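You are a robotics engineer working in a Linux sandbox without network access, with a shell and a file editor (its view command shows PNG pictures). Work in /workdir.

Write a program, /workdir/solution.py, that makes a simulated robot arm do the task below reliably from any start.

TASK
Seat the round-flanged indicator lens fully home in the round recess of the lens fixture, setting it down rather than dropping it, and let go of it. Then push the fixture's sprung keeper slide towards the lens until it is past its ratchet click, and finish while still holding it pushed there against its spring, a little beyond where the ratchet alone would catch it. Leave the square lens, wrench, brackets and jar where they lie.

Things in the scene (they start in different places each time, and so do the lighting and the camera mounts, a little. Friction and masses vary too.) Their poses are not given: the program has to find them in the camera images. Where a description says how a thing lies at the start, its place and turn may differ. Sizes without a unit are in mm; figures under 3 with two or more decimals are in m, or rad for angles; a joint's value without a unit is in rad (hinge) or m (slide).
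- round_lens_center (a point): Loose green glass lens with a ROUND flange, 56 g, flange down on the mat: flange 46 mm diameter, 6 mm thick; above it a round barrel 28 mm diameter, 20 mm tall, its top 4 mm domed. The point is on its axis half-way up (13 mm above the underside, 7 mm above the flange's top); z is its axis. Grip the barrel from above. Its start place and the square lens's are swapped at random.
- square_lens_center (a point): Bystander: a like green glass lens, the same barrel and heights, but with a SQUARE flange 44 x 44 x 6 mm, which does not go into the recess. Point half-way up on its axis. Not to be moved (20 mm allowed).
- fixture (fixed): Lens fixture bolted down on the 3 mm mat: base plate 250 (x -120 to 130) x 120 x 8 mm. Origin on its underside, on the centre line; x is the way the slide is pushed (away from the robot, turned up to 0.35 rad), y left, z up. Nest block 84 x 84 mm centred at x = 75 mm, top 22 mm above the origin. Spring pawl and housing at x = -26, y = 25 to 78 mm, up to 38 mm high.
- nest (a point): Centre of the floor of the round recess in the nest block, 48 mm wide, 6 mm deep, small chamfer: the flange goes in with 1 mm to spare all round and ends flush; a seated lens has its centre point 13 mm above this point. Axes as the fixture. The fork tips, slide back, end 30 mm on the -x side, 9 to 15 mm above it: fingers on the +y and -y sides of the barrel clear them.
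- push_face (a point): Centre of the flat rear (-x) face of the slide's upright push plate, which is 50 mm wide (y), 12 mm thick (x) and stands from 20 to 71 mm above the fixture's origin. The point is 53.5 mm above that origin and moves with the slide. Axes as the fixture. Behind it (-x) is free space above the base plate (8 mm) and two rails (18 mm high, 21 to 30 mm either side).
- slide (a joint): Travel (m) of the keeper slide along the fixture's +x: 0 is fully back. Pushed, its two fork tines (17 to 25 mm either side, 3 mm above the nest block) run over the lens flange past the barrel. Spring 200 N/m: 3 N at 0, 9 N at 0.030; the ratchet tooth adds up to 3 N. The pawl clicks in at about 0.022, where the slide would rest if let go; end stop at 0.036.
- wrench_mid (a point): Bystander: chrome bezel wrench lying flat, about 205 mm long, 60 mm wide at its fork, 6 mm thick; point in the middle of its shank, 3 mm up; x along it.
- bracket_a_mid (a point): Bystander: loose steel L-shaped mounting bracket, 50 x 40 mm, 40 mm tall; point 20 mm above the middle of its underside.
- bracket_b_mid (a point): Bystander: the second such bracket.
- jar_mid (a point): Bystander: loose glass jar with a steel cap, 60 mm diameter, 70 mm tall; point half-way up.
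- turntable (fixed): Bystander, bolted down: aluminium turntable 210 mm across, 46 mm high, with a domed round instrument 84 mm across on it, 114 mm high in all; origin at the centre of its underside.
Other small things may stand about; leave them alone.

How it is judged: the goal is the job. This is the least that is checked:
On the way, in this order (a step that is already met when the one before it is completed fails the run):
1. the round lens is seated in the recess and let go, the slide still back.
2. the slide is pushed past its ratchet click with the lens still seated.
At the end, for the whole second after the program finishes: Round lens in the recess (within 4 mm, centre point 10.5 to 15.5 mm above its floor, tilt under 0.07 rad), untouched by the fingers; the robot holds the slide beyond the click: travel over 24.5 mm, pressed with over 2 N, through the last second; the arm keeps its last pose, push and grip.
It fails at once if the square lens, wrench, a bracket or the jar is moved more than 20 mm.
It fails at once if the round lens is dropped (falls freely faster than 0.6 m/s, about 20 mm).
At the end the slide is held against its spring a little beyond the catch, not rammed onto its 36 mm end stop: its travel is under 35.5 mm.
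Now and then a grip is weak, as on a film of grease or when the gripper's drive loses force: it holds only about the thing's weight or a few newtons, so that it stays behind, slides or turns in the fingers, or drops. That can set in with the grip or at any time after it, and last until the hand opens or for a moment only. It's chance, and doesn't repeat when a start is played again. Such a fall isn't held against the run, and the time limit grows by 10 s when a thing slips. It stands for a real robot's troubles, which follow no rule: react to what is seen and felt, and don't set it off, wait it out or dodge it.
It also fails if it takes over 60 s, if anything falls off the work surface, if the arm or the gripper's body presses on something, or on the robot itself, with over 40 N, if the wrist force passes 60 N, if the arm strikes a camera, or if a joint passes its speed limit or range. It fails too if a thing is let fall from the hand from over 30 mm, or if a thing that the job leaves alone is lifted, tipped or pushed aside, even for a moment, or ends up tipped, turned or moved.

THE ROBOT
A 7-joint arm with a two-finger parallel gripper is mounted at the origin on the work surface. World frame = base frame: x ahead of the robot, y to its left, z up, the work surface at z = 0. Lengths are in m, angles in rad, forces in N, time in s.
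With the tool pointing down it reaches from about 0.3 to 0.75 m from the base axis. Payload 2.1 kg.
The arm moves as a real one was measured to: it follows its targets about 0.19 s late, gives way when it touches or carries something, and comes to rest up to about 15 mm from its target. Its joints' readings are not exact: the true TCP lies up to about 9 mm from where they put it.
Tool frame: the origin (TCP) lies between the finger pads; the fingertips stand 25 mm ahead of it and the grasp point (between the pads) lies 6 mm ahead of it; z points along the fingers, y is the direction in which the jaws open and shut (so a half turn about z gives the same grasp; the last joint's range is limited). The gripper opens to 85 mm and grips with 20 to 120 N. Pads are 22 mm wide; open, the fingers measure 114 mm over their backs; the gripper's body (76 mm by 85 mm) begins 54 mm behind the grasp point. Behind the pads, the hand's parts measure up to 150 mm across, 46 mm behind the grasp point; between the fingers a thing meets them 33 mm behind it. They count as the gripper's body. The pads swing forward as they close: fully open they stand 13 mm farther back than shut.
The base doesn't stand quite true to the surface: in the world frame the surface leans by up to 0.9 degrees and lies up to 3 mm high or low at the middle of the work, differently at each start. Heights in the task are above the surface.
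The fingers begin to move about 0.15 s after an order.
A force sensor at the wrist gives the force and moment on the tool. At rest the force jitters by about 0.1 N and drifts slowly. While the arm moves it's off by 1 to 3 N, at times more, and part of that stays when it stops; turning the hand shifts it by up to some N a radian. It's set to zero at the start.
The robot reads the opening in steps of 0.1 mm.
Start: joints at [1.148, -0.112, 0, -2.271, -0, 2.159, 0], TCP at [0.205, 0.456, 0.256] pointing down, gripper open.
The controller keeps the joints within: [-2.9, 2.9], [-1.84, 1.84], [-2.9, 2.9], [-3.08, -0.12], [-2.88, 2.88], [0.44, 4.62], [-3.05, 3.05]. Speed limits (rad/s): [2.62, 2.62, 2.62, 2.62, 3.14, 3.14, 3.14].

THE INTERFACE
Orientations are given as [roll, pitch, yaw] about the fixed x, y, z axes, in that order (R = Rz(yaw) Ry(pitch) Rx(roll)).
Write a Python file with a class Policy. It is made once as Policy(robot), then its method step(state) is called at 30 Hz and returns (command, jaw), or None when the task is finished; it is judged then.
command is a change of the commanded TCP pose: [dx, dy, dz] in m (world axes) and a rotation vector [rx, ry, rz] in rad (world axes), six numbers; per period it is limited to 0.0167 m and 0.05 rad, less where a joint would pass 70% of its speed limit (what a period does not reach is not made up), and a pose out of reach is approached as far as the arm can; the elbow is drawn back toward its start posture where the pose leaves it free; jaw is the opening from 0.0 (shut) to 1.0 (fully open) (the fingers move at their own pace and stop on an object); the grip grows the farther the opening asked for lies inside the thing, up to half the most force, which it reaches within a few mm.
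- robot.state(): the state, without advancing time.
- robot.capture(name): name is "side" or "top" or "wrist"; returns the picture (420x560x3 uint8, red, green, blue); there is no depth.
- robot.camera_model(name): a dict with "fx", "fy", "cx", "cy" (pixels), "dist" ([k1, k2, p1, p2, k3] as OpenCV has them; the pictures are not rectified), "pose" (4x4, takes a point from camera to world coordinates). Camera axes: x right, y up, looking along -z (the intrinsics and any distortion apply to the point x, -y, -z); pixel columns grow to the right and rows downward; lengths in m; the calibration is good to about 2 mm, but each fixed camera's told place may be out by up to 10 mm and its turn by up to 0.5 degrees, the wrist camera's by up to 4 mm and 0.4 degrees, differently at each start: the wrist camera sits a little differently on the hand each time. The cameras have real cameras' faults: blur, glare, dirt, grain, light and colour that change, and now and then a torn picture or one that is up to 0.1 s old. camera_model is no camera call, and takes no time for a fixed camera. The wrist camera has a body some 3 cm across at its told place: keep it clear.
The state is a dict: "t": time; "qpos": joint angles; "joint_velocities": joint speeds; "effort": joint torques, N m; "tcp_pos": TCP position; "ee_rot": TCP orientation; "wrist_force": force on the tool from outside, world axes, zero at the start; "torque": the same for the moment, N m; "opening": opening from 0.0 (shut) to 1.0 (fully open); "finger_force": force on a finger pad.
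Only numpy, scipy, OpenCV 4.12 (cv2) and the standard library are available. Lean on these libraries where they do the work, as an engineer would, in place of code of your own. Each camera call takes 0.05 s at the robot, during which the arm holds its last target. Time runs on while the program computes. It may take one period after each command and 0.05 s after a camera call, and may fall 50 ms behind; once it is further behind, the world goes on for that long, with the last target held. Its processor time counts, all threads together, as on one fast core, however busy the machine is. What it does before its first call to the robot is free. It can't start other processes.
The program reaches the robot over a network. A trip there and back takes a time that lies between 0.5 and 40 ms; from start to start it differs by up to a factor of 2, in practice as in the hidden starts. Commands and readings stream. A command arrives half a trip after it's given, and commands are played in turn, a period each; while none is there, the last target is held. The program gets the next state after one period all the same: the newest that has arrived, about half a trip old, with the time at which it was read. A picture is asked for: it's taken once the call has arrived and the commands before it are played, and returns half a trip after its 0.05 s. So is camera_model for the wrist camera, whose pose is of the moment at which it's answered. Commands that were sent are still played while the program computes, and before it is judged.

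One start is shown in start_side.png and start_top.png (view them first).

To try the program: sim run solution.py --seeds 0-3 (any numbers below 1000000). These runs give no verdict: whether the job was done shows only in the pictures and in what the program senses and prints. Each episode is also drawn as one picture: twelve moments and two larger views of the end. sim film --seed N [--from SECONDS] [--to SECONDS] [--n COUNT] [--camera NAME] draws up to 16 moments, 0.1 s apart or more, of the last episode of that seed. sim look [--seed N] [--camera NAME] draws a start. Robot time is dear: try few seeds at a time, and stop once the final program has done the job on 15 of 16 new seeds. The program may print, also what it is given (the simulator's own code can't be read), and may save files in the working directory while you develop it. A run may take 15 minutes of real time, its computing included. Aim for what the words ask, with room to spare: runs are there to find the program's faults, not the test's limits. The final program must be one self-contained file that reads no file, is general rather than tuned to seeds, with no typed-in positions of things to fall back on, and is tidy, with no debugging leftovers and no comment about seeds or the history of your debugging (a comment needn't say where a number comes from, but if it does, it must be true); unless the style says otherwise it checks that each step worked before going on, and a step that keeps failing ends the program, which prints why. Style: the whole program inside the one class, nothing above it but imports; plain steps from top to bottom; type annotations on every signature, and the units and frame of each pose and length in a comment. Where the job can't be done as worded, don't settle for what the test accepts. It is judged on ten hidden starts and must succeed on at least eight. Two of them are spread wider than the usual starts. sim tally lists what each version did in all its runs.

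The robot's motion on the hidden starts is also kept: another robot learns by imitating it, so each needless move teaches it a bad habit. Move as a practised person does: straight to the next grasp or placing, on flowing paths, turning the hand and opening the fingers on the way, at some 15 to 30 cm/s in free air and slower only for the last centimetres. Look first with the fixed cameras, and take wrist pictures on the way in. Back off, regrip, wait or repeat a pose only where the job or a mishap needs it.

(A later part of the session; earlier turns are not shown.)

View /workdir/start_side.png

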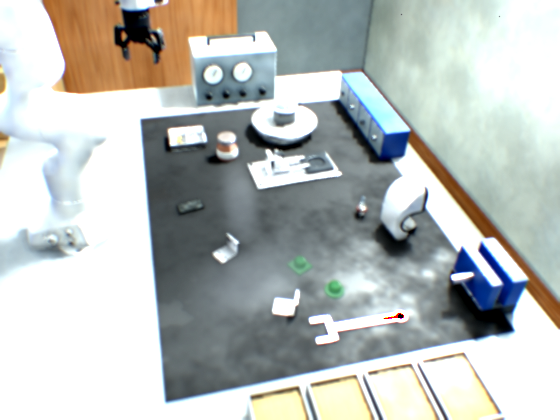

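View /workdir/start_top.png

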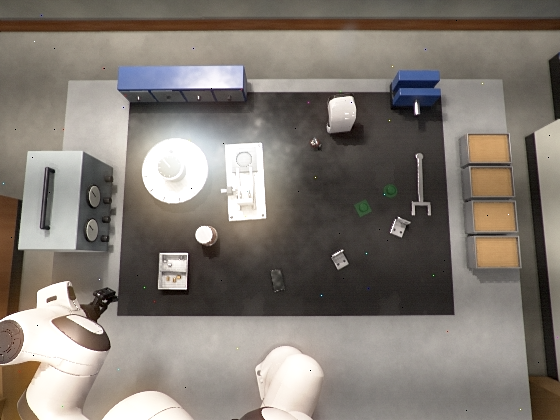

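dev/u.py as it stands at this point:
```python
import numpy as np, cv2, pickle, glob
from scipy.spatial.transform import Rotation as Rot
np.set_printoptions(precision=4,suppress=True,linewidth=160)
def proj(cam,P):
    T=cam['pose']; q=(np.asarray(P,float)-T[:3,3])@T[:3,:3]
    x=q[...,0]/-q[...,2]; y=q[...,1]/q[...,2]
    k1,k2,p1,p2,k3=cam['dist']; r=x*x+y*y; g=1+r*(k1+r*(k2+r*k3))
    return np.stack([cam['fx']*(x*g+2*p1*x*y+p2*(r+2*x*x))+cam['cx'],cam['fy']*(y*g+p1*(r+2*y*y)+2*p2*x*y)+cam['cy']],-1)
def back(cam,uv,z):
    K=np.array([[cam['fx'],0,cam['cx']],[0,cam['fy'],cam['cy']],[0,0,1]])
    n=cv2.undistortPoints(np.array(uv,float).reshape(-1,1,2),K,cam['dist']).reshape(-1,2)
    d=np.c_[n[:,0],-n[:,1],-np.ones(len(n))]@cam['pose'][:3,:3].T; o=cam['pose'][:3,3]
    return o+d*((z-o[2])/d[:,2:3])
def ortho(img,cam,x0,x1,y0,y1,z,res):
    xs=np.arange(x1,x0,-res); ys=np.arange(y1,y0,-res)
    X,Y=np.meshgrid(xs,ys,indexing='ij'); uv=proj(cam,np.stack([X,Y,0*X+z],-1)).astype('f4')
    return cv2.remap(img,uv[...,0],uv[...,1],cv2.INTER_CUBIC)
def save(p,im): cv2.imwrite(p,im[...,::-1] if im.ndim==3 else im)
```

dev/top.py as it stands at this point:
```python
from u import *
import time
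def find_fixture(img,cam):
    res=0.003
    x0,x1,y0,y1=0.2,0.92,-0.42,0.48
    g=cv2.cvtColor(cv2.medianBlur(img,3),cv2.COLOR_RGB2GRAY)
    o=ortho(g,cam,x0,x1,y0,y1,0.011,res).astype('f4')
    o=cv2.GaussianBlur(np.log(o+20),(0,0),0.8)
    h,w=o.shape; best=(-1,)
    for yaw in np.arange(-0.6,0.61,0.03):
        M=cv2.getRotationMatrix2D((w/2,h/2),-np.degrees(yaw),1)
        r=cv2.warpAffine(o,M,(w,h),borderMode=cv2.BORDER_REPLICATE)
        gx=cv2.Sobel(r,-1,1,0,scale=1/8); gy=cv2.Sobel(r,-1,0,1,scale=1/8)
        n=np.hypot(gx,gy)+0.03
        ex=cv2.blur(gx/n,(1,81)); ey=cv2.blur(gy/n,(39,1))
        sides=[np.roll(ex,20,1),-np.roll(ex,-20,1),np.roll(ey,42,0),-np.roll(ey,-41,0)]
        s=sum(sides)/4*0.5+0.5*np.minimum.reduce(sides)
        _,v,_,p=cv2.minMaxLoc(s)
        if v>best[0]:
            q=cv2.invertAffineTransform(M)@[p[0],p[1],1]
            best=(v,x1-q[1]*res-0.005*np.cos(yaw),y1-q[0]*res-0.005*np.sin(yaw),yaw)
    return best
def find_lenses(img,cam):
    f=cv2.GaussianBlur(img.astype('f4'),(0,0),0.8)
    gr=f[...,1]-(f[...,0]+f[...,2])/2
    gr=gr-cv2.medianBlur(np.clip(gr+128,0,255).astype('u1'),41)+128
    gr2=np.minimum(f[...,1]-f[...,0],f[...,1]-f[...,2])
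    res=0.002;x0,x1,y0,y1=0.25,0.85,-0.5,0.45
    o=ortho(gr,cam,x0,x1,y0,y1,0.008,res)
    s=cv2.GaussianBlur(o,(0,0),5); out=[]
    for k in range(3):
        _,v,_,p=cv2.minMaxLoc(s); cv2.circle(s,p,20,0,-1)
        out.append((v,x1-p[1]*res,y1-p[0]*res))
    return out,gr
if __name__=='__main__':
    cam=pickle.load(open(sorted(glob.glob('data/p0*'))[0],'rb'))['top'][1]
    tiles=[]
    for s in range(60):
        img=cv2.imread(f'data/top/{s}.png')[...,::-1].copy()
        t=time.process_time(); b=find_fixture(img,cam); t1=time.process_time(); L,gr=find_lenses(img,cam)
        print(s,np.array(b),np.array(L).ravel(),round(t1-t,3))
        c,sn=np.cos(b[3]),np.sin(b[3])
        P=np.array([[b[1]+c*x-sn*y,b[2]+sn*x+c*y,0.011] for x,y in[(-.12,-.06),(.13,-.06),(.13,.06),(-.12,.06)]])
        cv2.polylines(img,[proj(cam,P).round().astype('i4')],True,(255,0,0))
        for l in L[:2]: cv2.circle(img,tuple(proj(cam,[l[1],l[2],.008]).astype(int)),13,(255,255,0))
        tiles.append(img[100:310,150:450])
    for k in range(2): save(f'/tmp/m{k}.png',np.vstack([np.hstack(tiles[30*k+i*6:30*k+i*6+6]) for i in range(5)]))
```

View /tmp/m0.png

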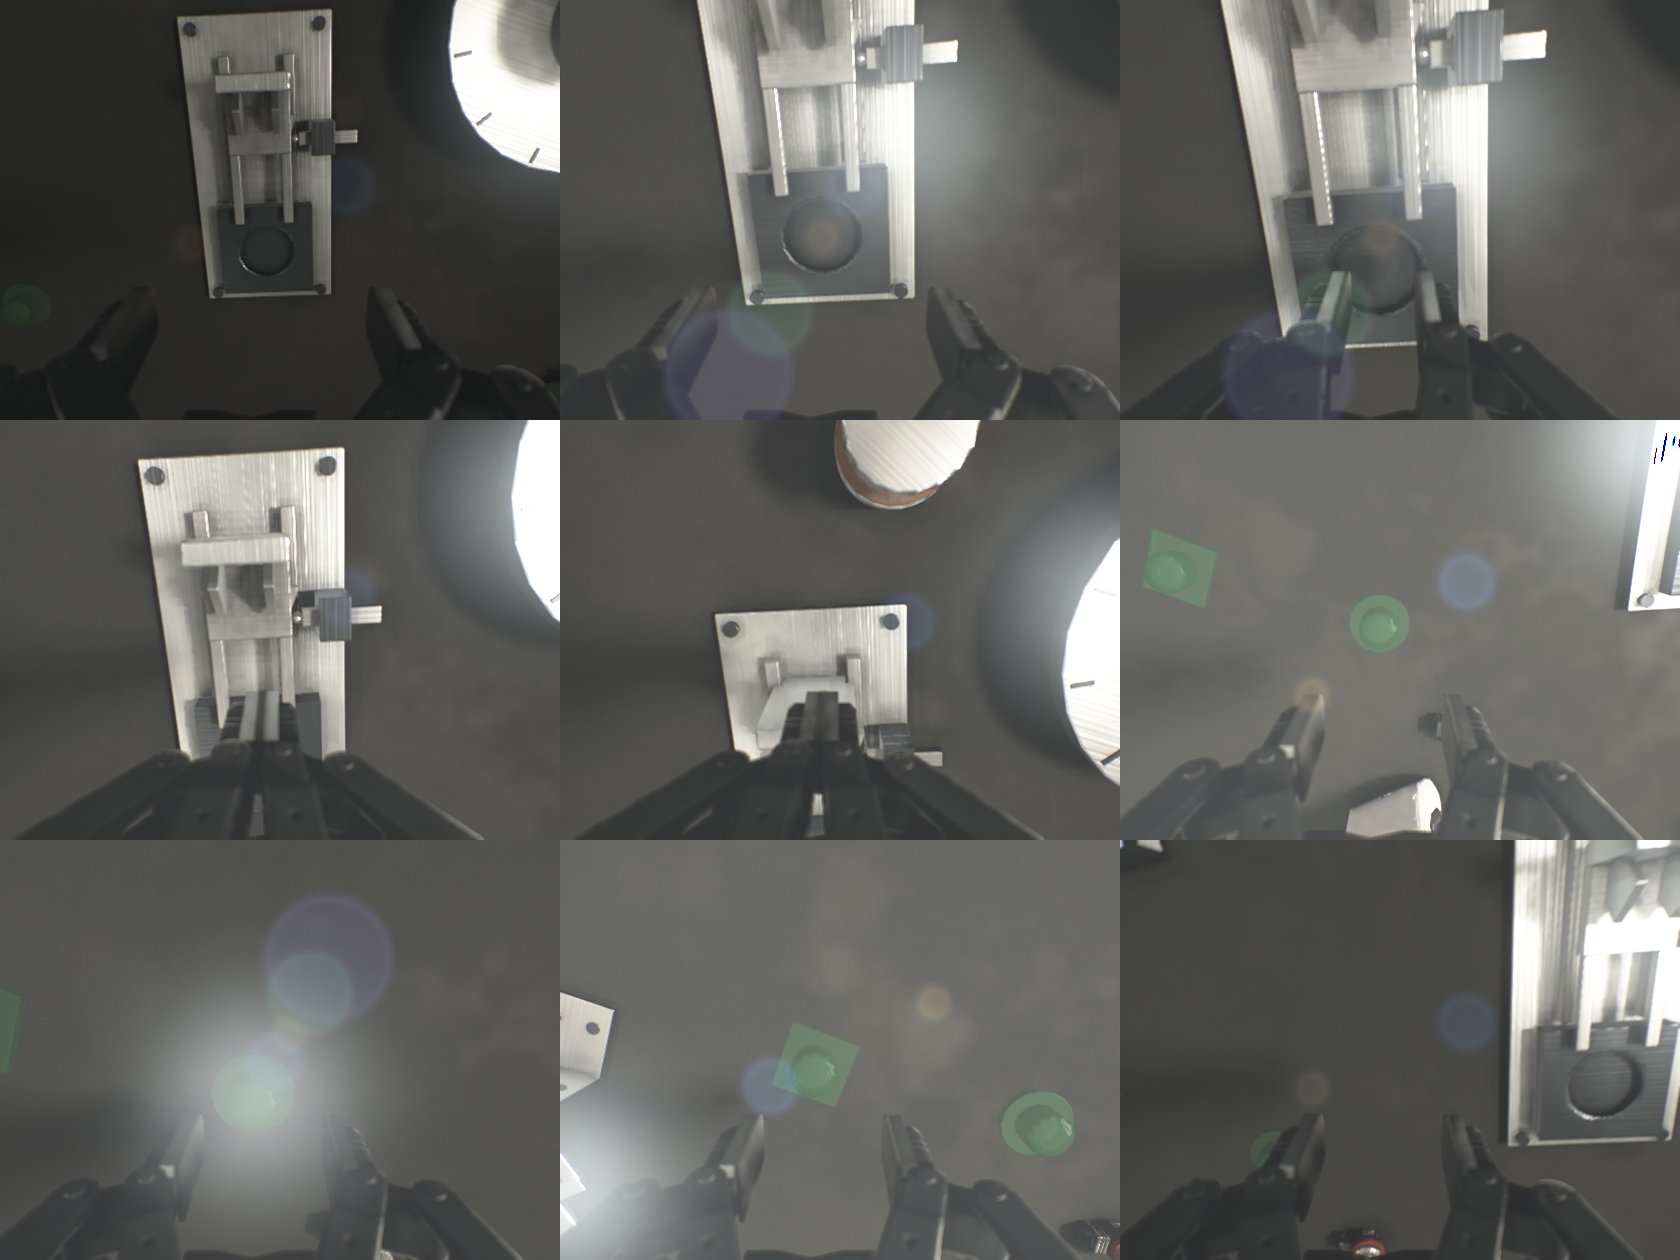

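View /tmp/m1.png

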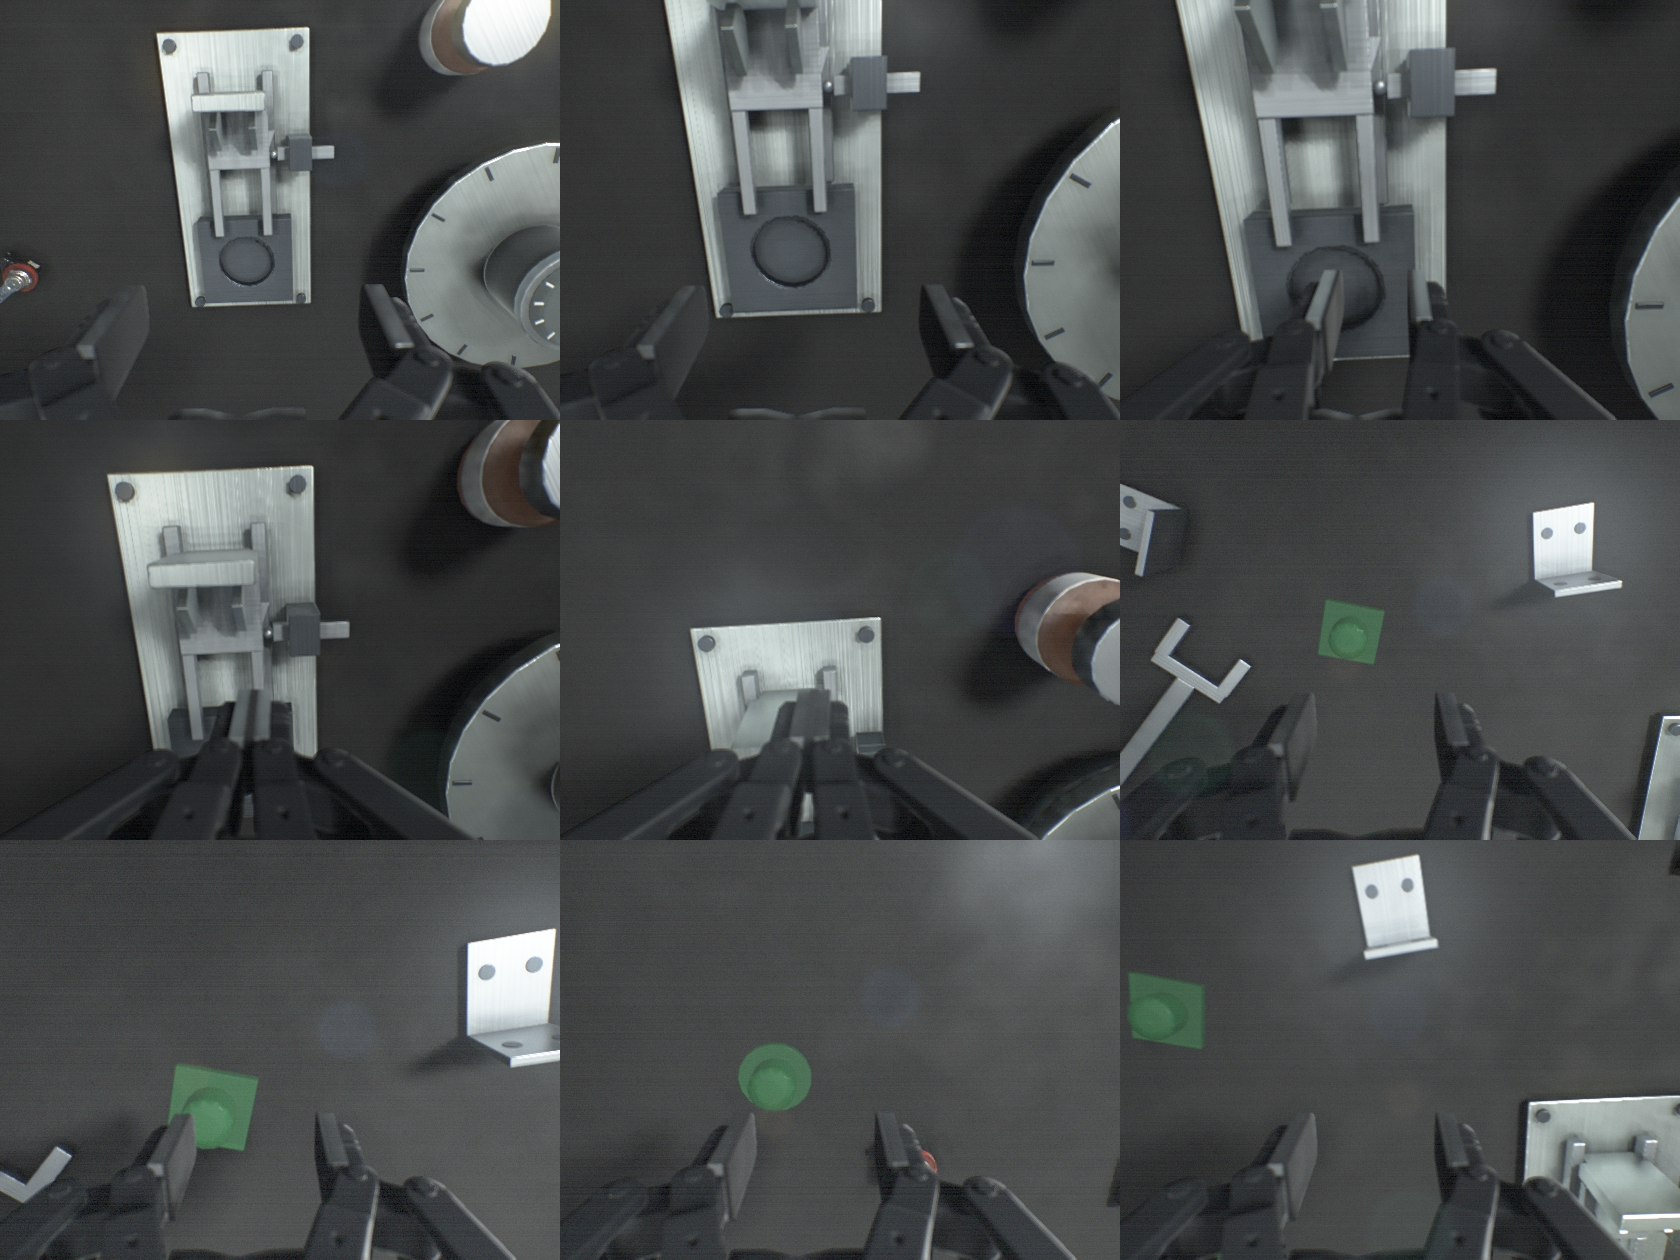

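```bash
cd /workdir; cat > dev/ident.py <<'E'
from u import *
from scipy.optimize import least_squares
D=[pickle.load(open(f,'rb'))[0] for f in sorted(glob.glob('data/p1*'))]
def sim(p,t,u,x0):
    w,z,d,f,b=p; dt=0.004; T=np.arange(0,t[-1],dt); U=u[np.clip(np.searchsorted(t,T-0.0)-1,0,None)]
    U=np.interp(T-d,T,U); x=x0; v=0; X=[]
    for uu in U:
        v+=dt*(w*w*(uu+b-x)-2*z*w*v); a=w*w*f*dt
        v=v-a if v>a else v+a if v<-a else 0; x+=v*dt; X.append(x)
    return np.interp(t,T,X)
for ax in range(3):
    def res(p):
        r=[]
        for log in D:
            t=np.array([l[0]['t'] for l in log]); u=np.array([l[1][ax] for l in log]); x=np.array([l[0]['tcp_pos'][ax] for l in log])
            r.append((sim(p,t,u,x[0])-x)[t>4])
        return np.concatenate(r)
    s=least_squares(res,[8,.6,.04,.002,0],x_scale=[1,.1,.01,.001,.001],diff_step=1e-3); print(ax,s.x,np.std(s.fun))
E
python3 dev/ident.py
cat > dev/geo.py <<'E'
from u import *
from scipy.optimize import least_squares
# rectified views of the fixture from clicked plate corners
C={0:[(331,10),(177,17),(210,298),(330,294)],1:[(309,28),(157,33),(192,306),(310,303)]}
out=[]
for k,f in enumerate(sorted(glob.glob('data/p1*'))):
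    log,pics=pickle.load(open(f,'rb')); tag,im,cam,a,b,c=[p for p in pics if p[0]=='f0'][0]
    P=np.array([[-.12,.06,.008],[-.12,-.06,.008],[.13,-.06,.008],[.13,.06,.008]])
    K=np.array([[cam['fx'],0,cam['cx']],[0,cam['fy'],cam['cy']],[0,0,1]])
    _,r,t=cv2.solvePnP(P,np.array(C[k],float),K,cam['dist'],flags=cv2.SOLVEPNP_IPPE)
    T=np.eye(4);T[:3,:3]=cv2.Rodrigues(r)[0];T[:3,3]=t.ravel(); T=np.linalg.inv(np.diag([1,-1,-1,1])@T)
    W=cam['pose']@np.linalg.inv(T); print(W[:3,3],Rot.from_matrix(W[:3,:3]).as_euler('xyz'))
    for tg,z in(('f0',.022),('f0',.071),('f1',.022),('f3',.071)):
        _,im2,cam2,*_=[p for p in pics if p[0]==tg][0]
        c2=dict(cam2,pose=np.linalg.inv(W)@cam2['pose']); o=ortho(im2,c2,-.13,.14,-.06,.06,z,0.0003)
        o=(255*(o/255.)**.7).astype('u1')
        for x in range(-120,140,20): y=int((140-x)/.3); cv2.line(o,(0,y),(30,y),(255,0,0)); cv2.putText(o,str(x),(32,y+4),0,.4,(255,0,0))
        out.append(o)
save('/tmp/m0.png',np.hstack(out[:4]));save('/tmp/m1.png',np.hstack(out[4:]))
E
python3 dev/geo.py
```

View /tmp/m0.png

View /tmp/m1.png

```text
0 [ 9.4458  0.7939  0.0902  0.0017 -0.002 ] 0.002444442131964823
1 [ 9.4478  0.5391  0.1071 -0.0001  0.0008] 0.0025110150168610877
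2 [ 9.672   0.6134  0.1319 -0.0009 -0.003 ] 0.0026151608521266354
[0.5657 0.1284 0.0029] [ 0.0215 -0.0448 -0.243 ]
[0.5822 0.0691 0.0024] [ 0.0046 -0.0153  0.3602]
```

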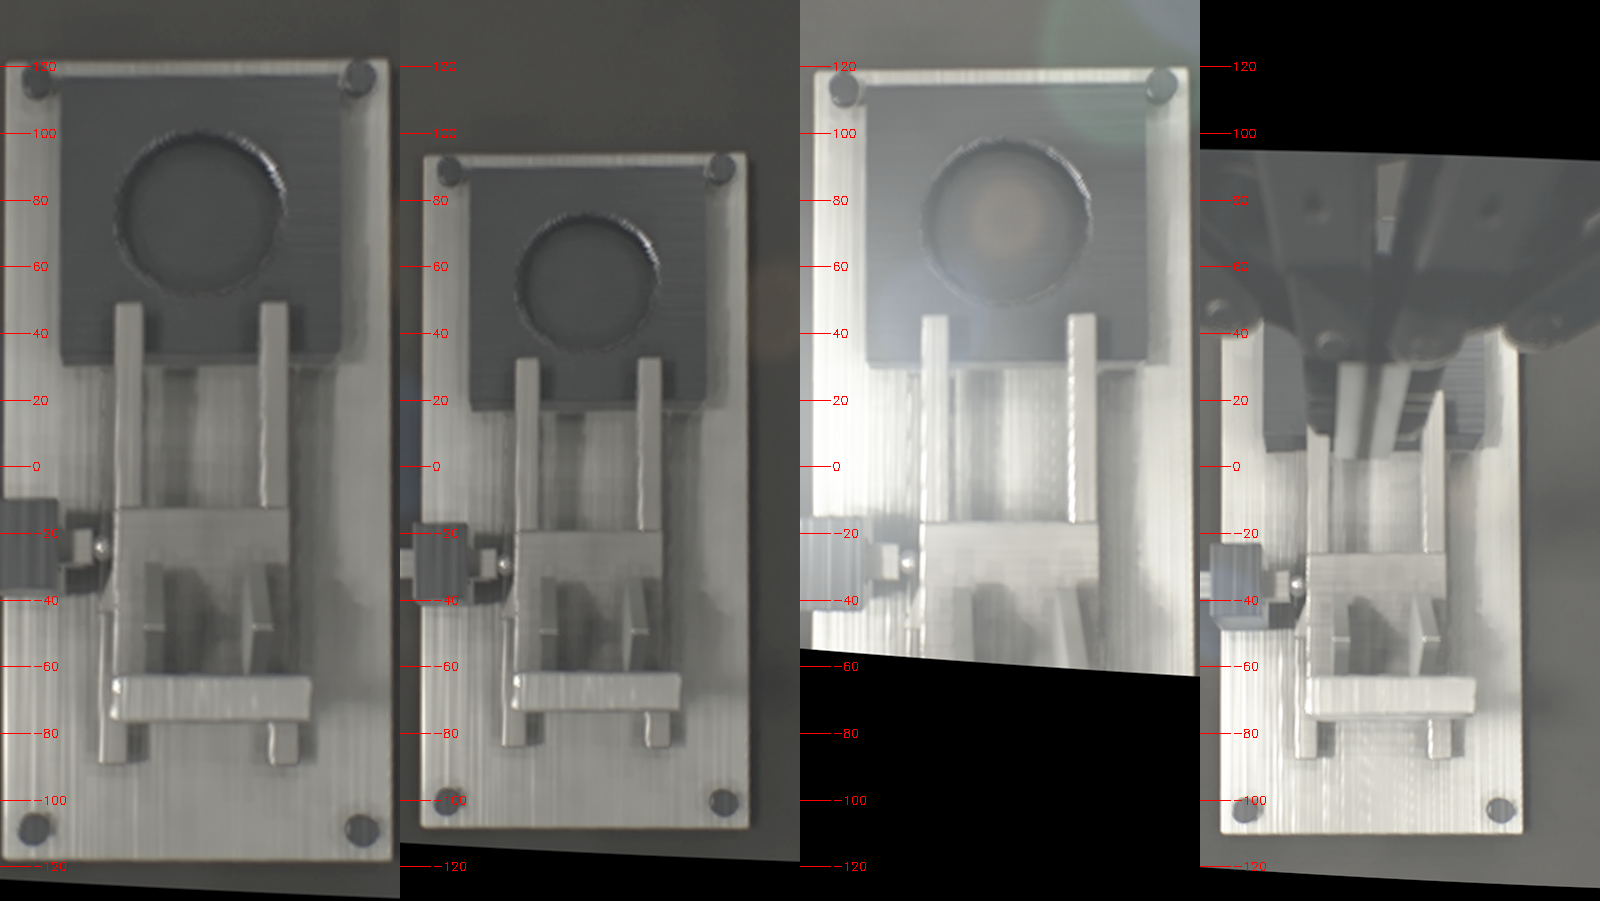

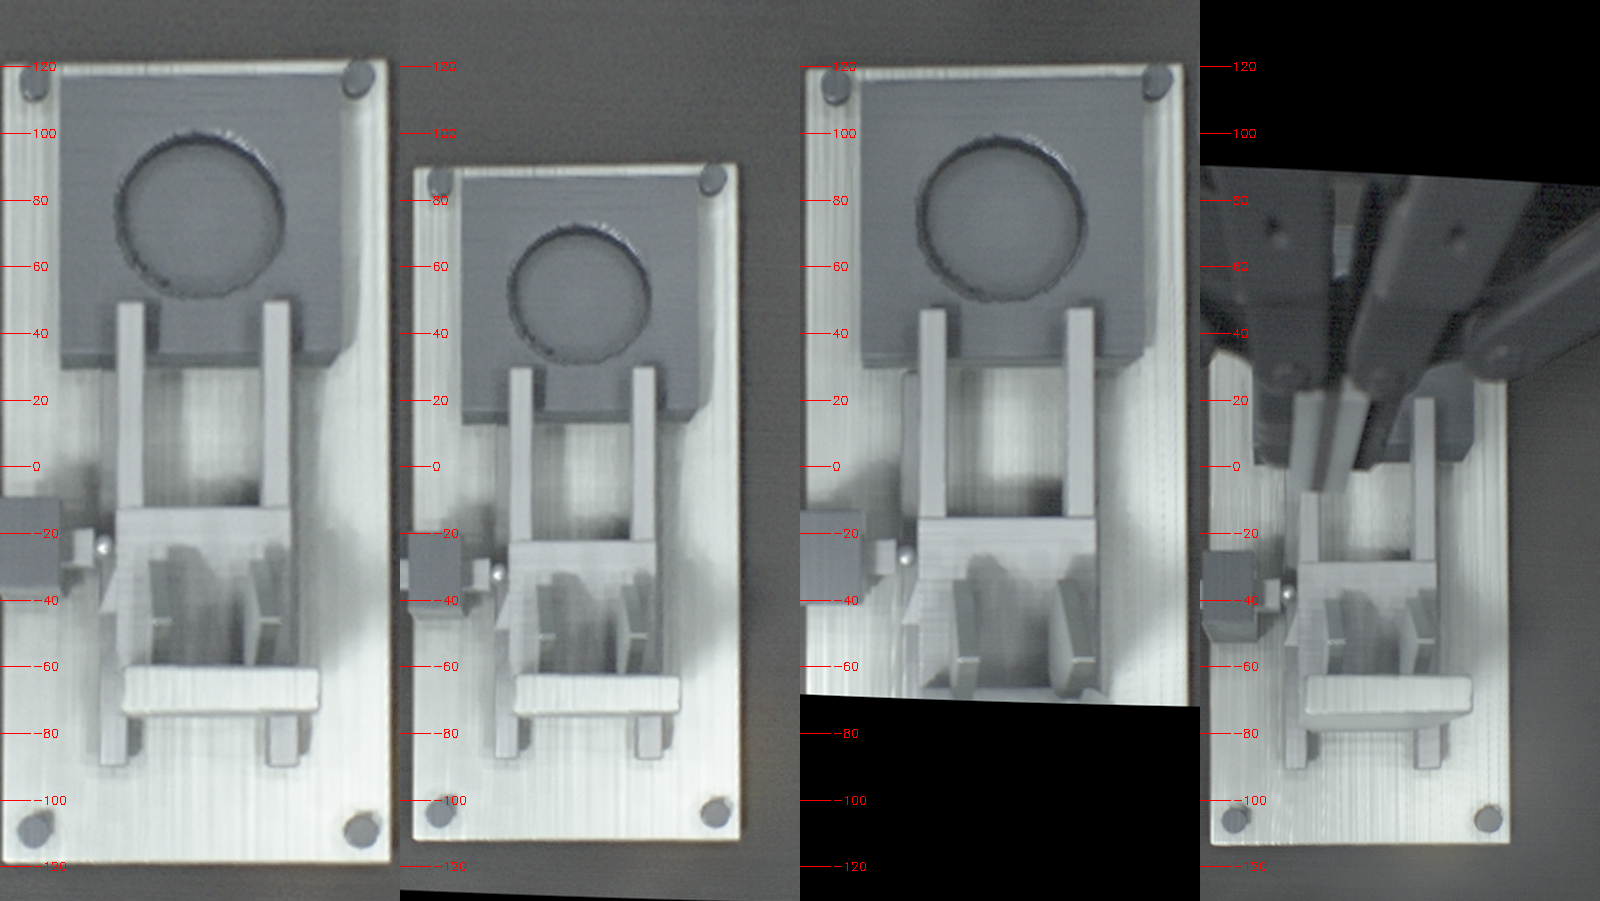

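```bash
cd /workdir; cat > dev/g.py <<'E'
from u import *
from top import *
T=[]
for k,f in enumerate(sorted(glob.glob('data/p1*'))):
    log,pics=pickle.load(open(f,'rb'))
    for tag,im,cam,*_ in pics:
        if tag in('l0','l1','l2'):
            f=im.astype('f4'); g=f[...,1]-(f[...,0]+f[...,2])/2
            p=cv2.minMaxLoc(cv2.GaussianBlur(g[:,140:400],(0,0),15))[3]; x,y=p[0]+140,p[1]
            a=im[y-65:y+55,x-60:x+60]; b=np.clip(g[y-65:y+55,x-60:x+60]*3+40,0,255).astype('u1')
            T.append(cv2.resize(np.vstack([a,np.dstack([b]*3)]),None,fx=2.5,fy=2.5,interpolation=cv2.INTER_CUBIC))
save('/tmp/m0.png',np.hstack(T))
cam=pickle.load(open(sorted(glob.glob('data/p0*'))[0],'rb'))['top'][1]
T=[]
for s in range(60):
    img=cv2.imread(f'data/top/{s}.png')[...,::-1].copy(); L,_=find_lenses(img,cam)
    f=img.astype('f4'); g=f[...,1]-(f[...,0]+f[...,2])/2
    r=[]
    for v,x,y in L[:2]:
        o=ortho(g,cam,x-.04,x+.04,y-.04,y+.04,.008,.001)[:80,:80]
        Y,X=np.mgrid[-40:40,-40:40]; Z=X+1j*Y; R=abs(Z)
        bg=np.median(o[(R>33)]); ob=cv2.GaussianBlur(o,(0,0),2)-bg; lev=np.median(ob[(R>14)&(R<19)])
        m=np.clip(ob/lev,0,1)*(R<33); c=(m*Z).sum()/m.sum(); Z=Z-c; R=abs(Z)
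        w=np.exp(-((R-24.5)/4)**2); h=abs((w*(o-bg)/lev*(Z/(R+1e-9))**4).sum()/w.sum())
        r.append((h,np.clip(ob/lev*100+40,0,255).astype('u1')))
    r.sort(key=lambda a:a[0]); t=np.hstack([r[0][1],r[1][1],np.full((80,5),255,'u1')]); cv2.putText(t,'%d %.2f %.2f'%(s,r[0][0],r[1][0]),(2,10),0,.4,255); T.append(t)
save('/tmp/m1.png',np.vstack([np.hstack(T[i*10:i*10+10]) for i in range(6)]))
E
python3 dev/g.py
```

View /tmp/m0.png

View /tmp/m1.png

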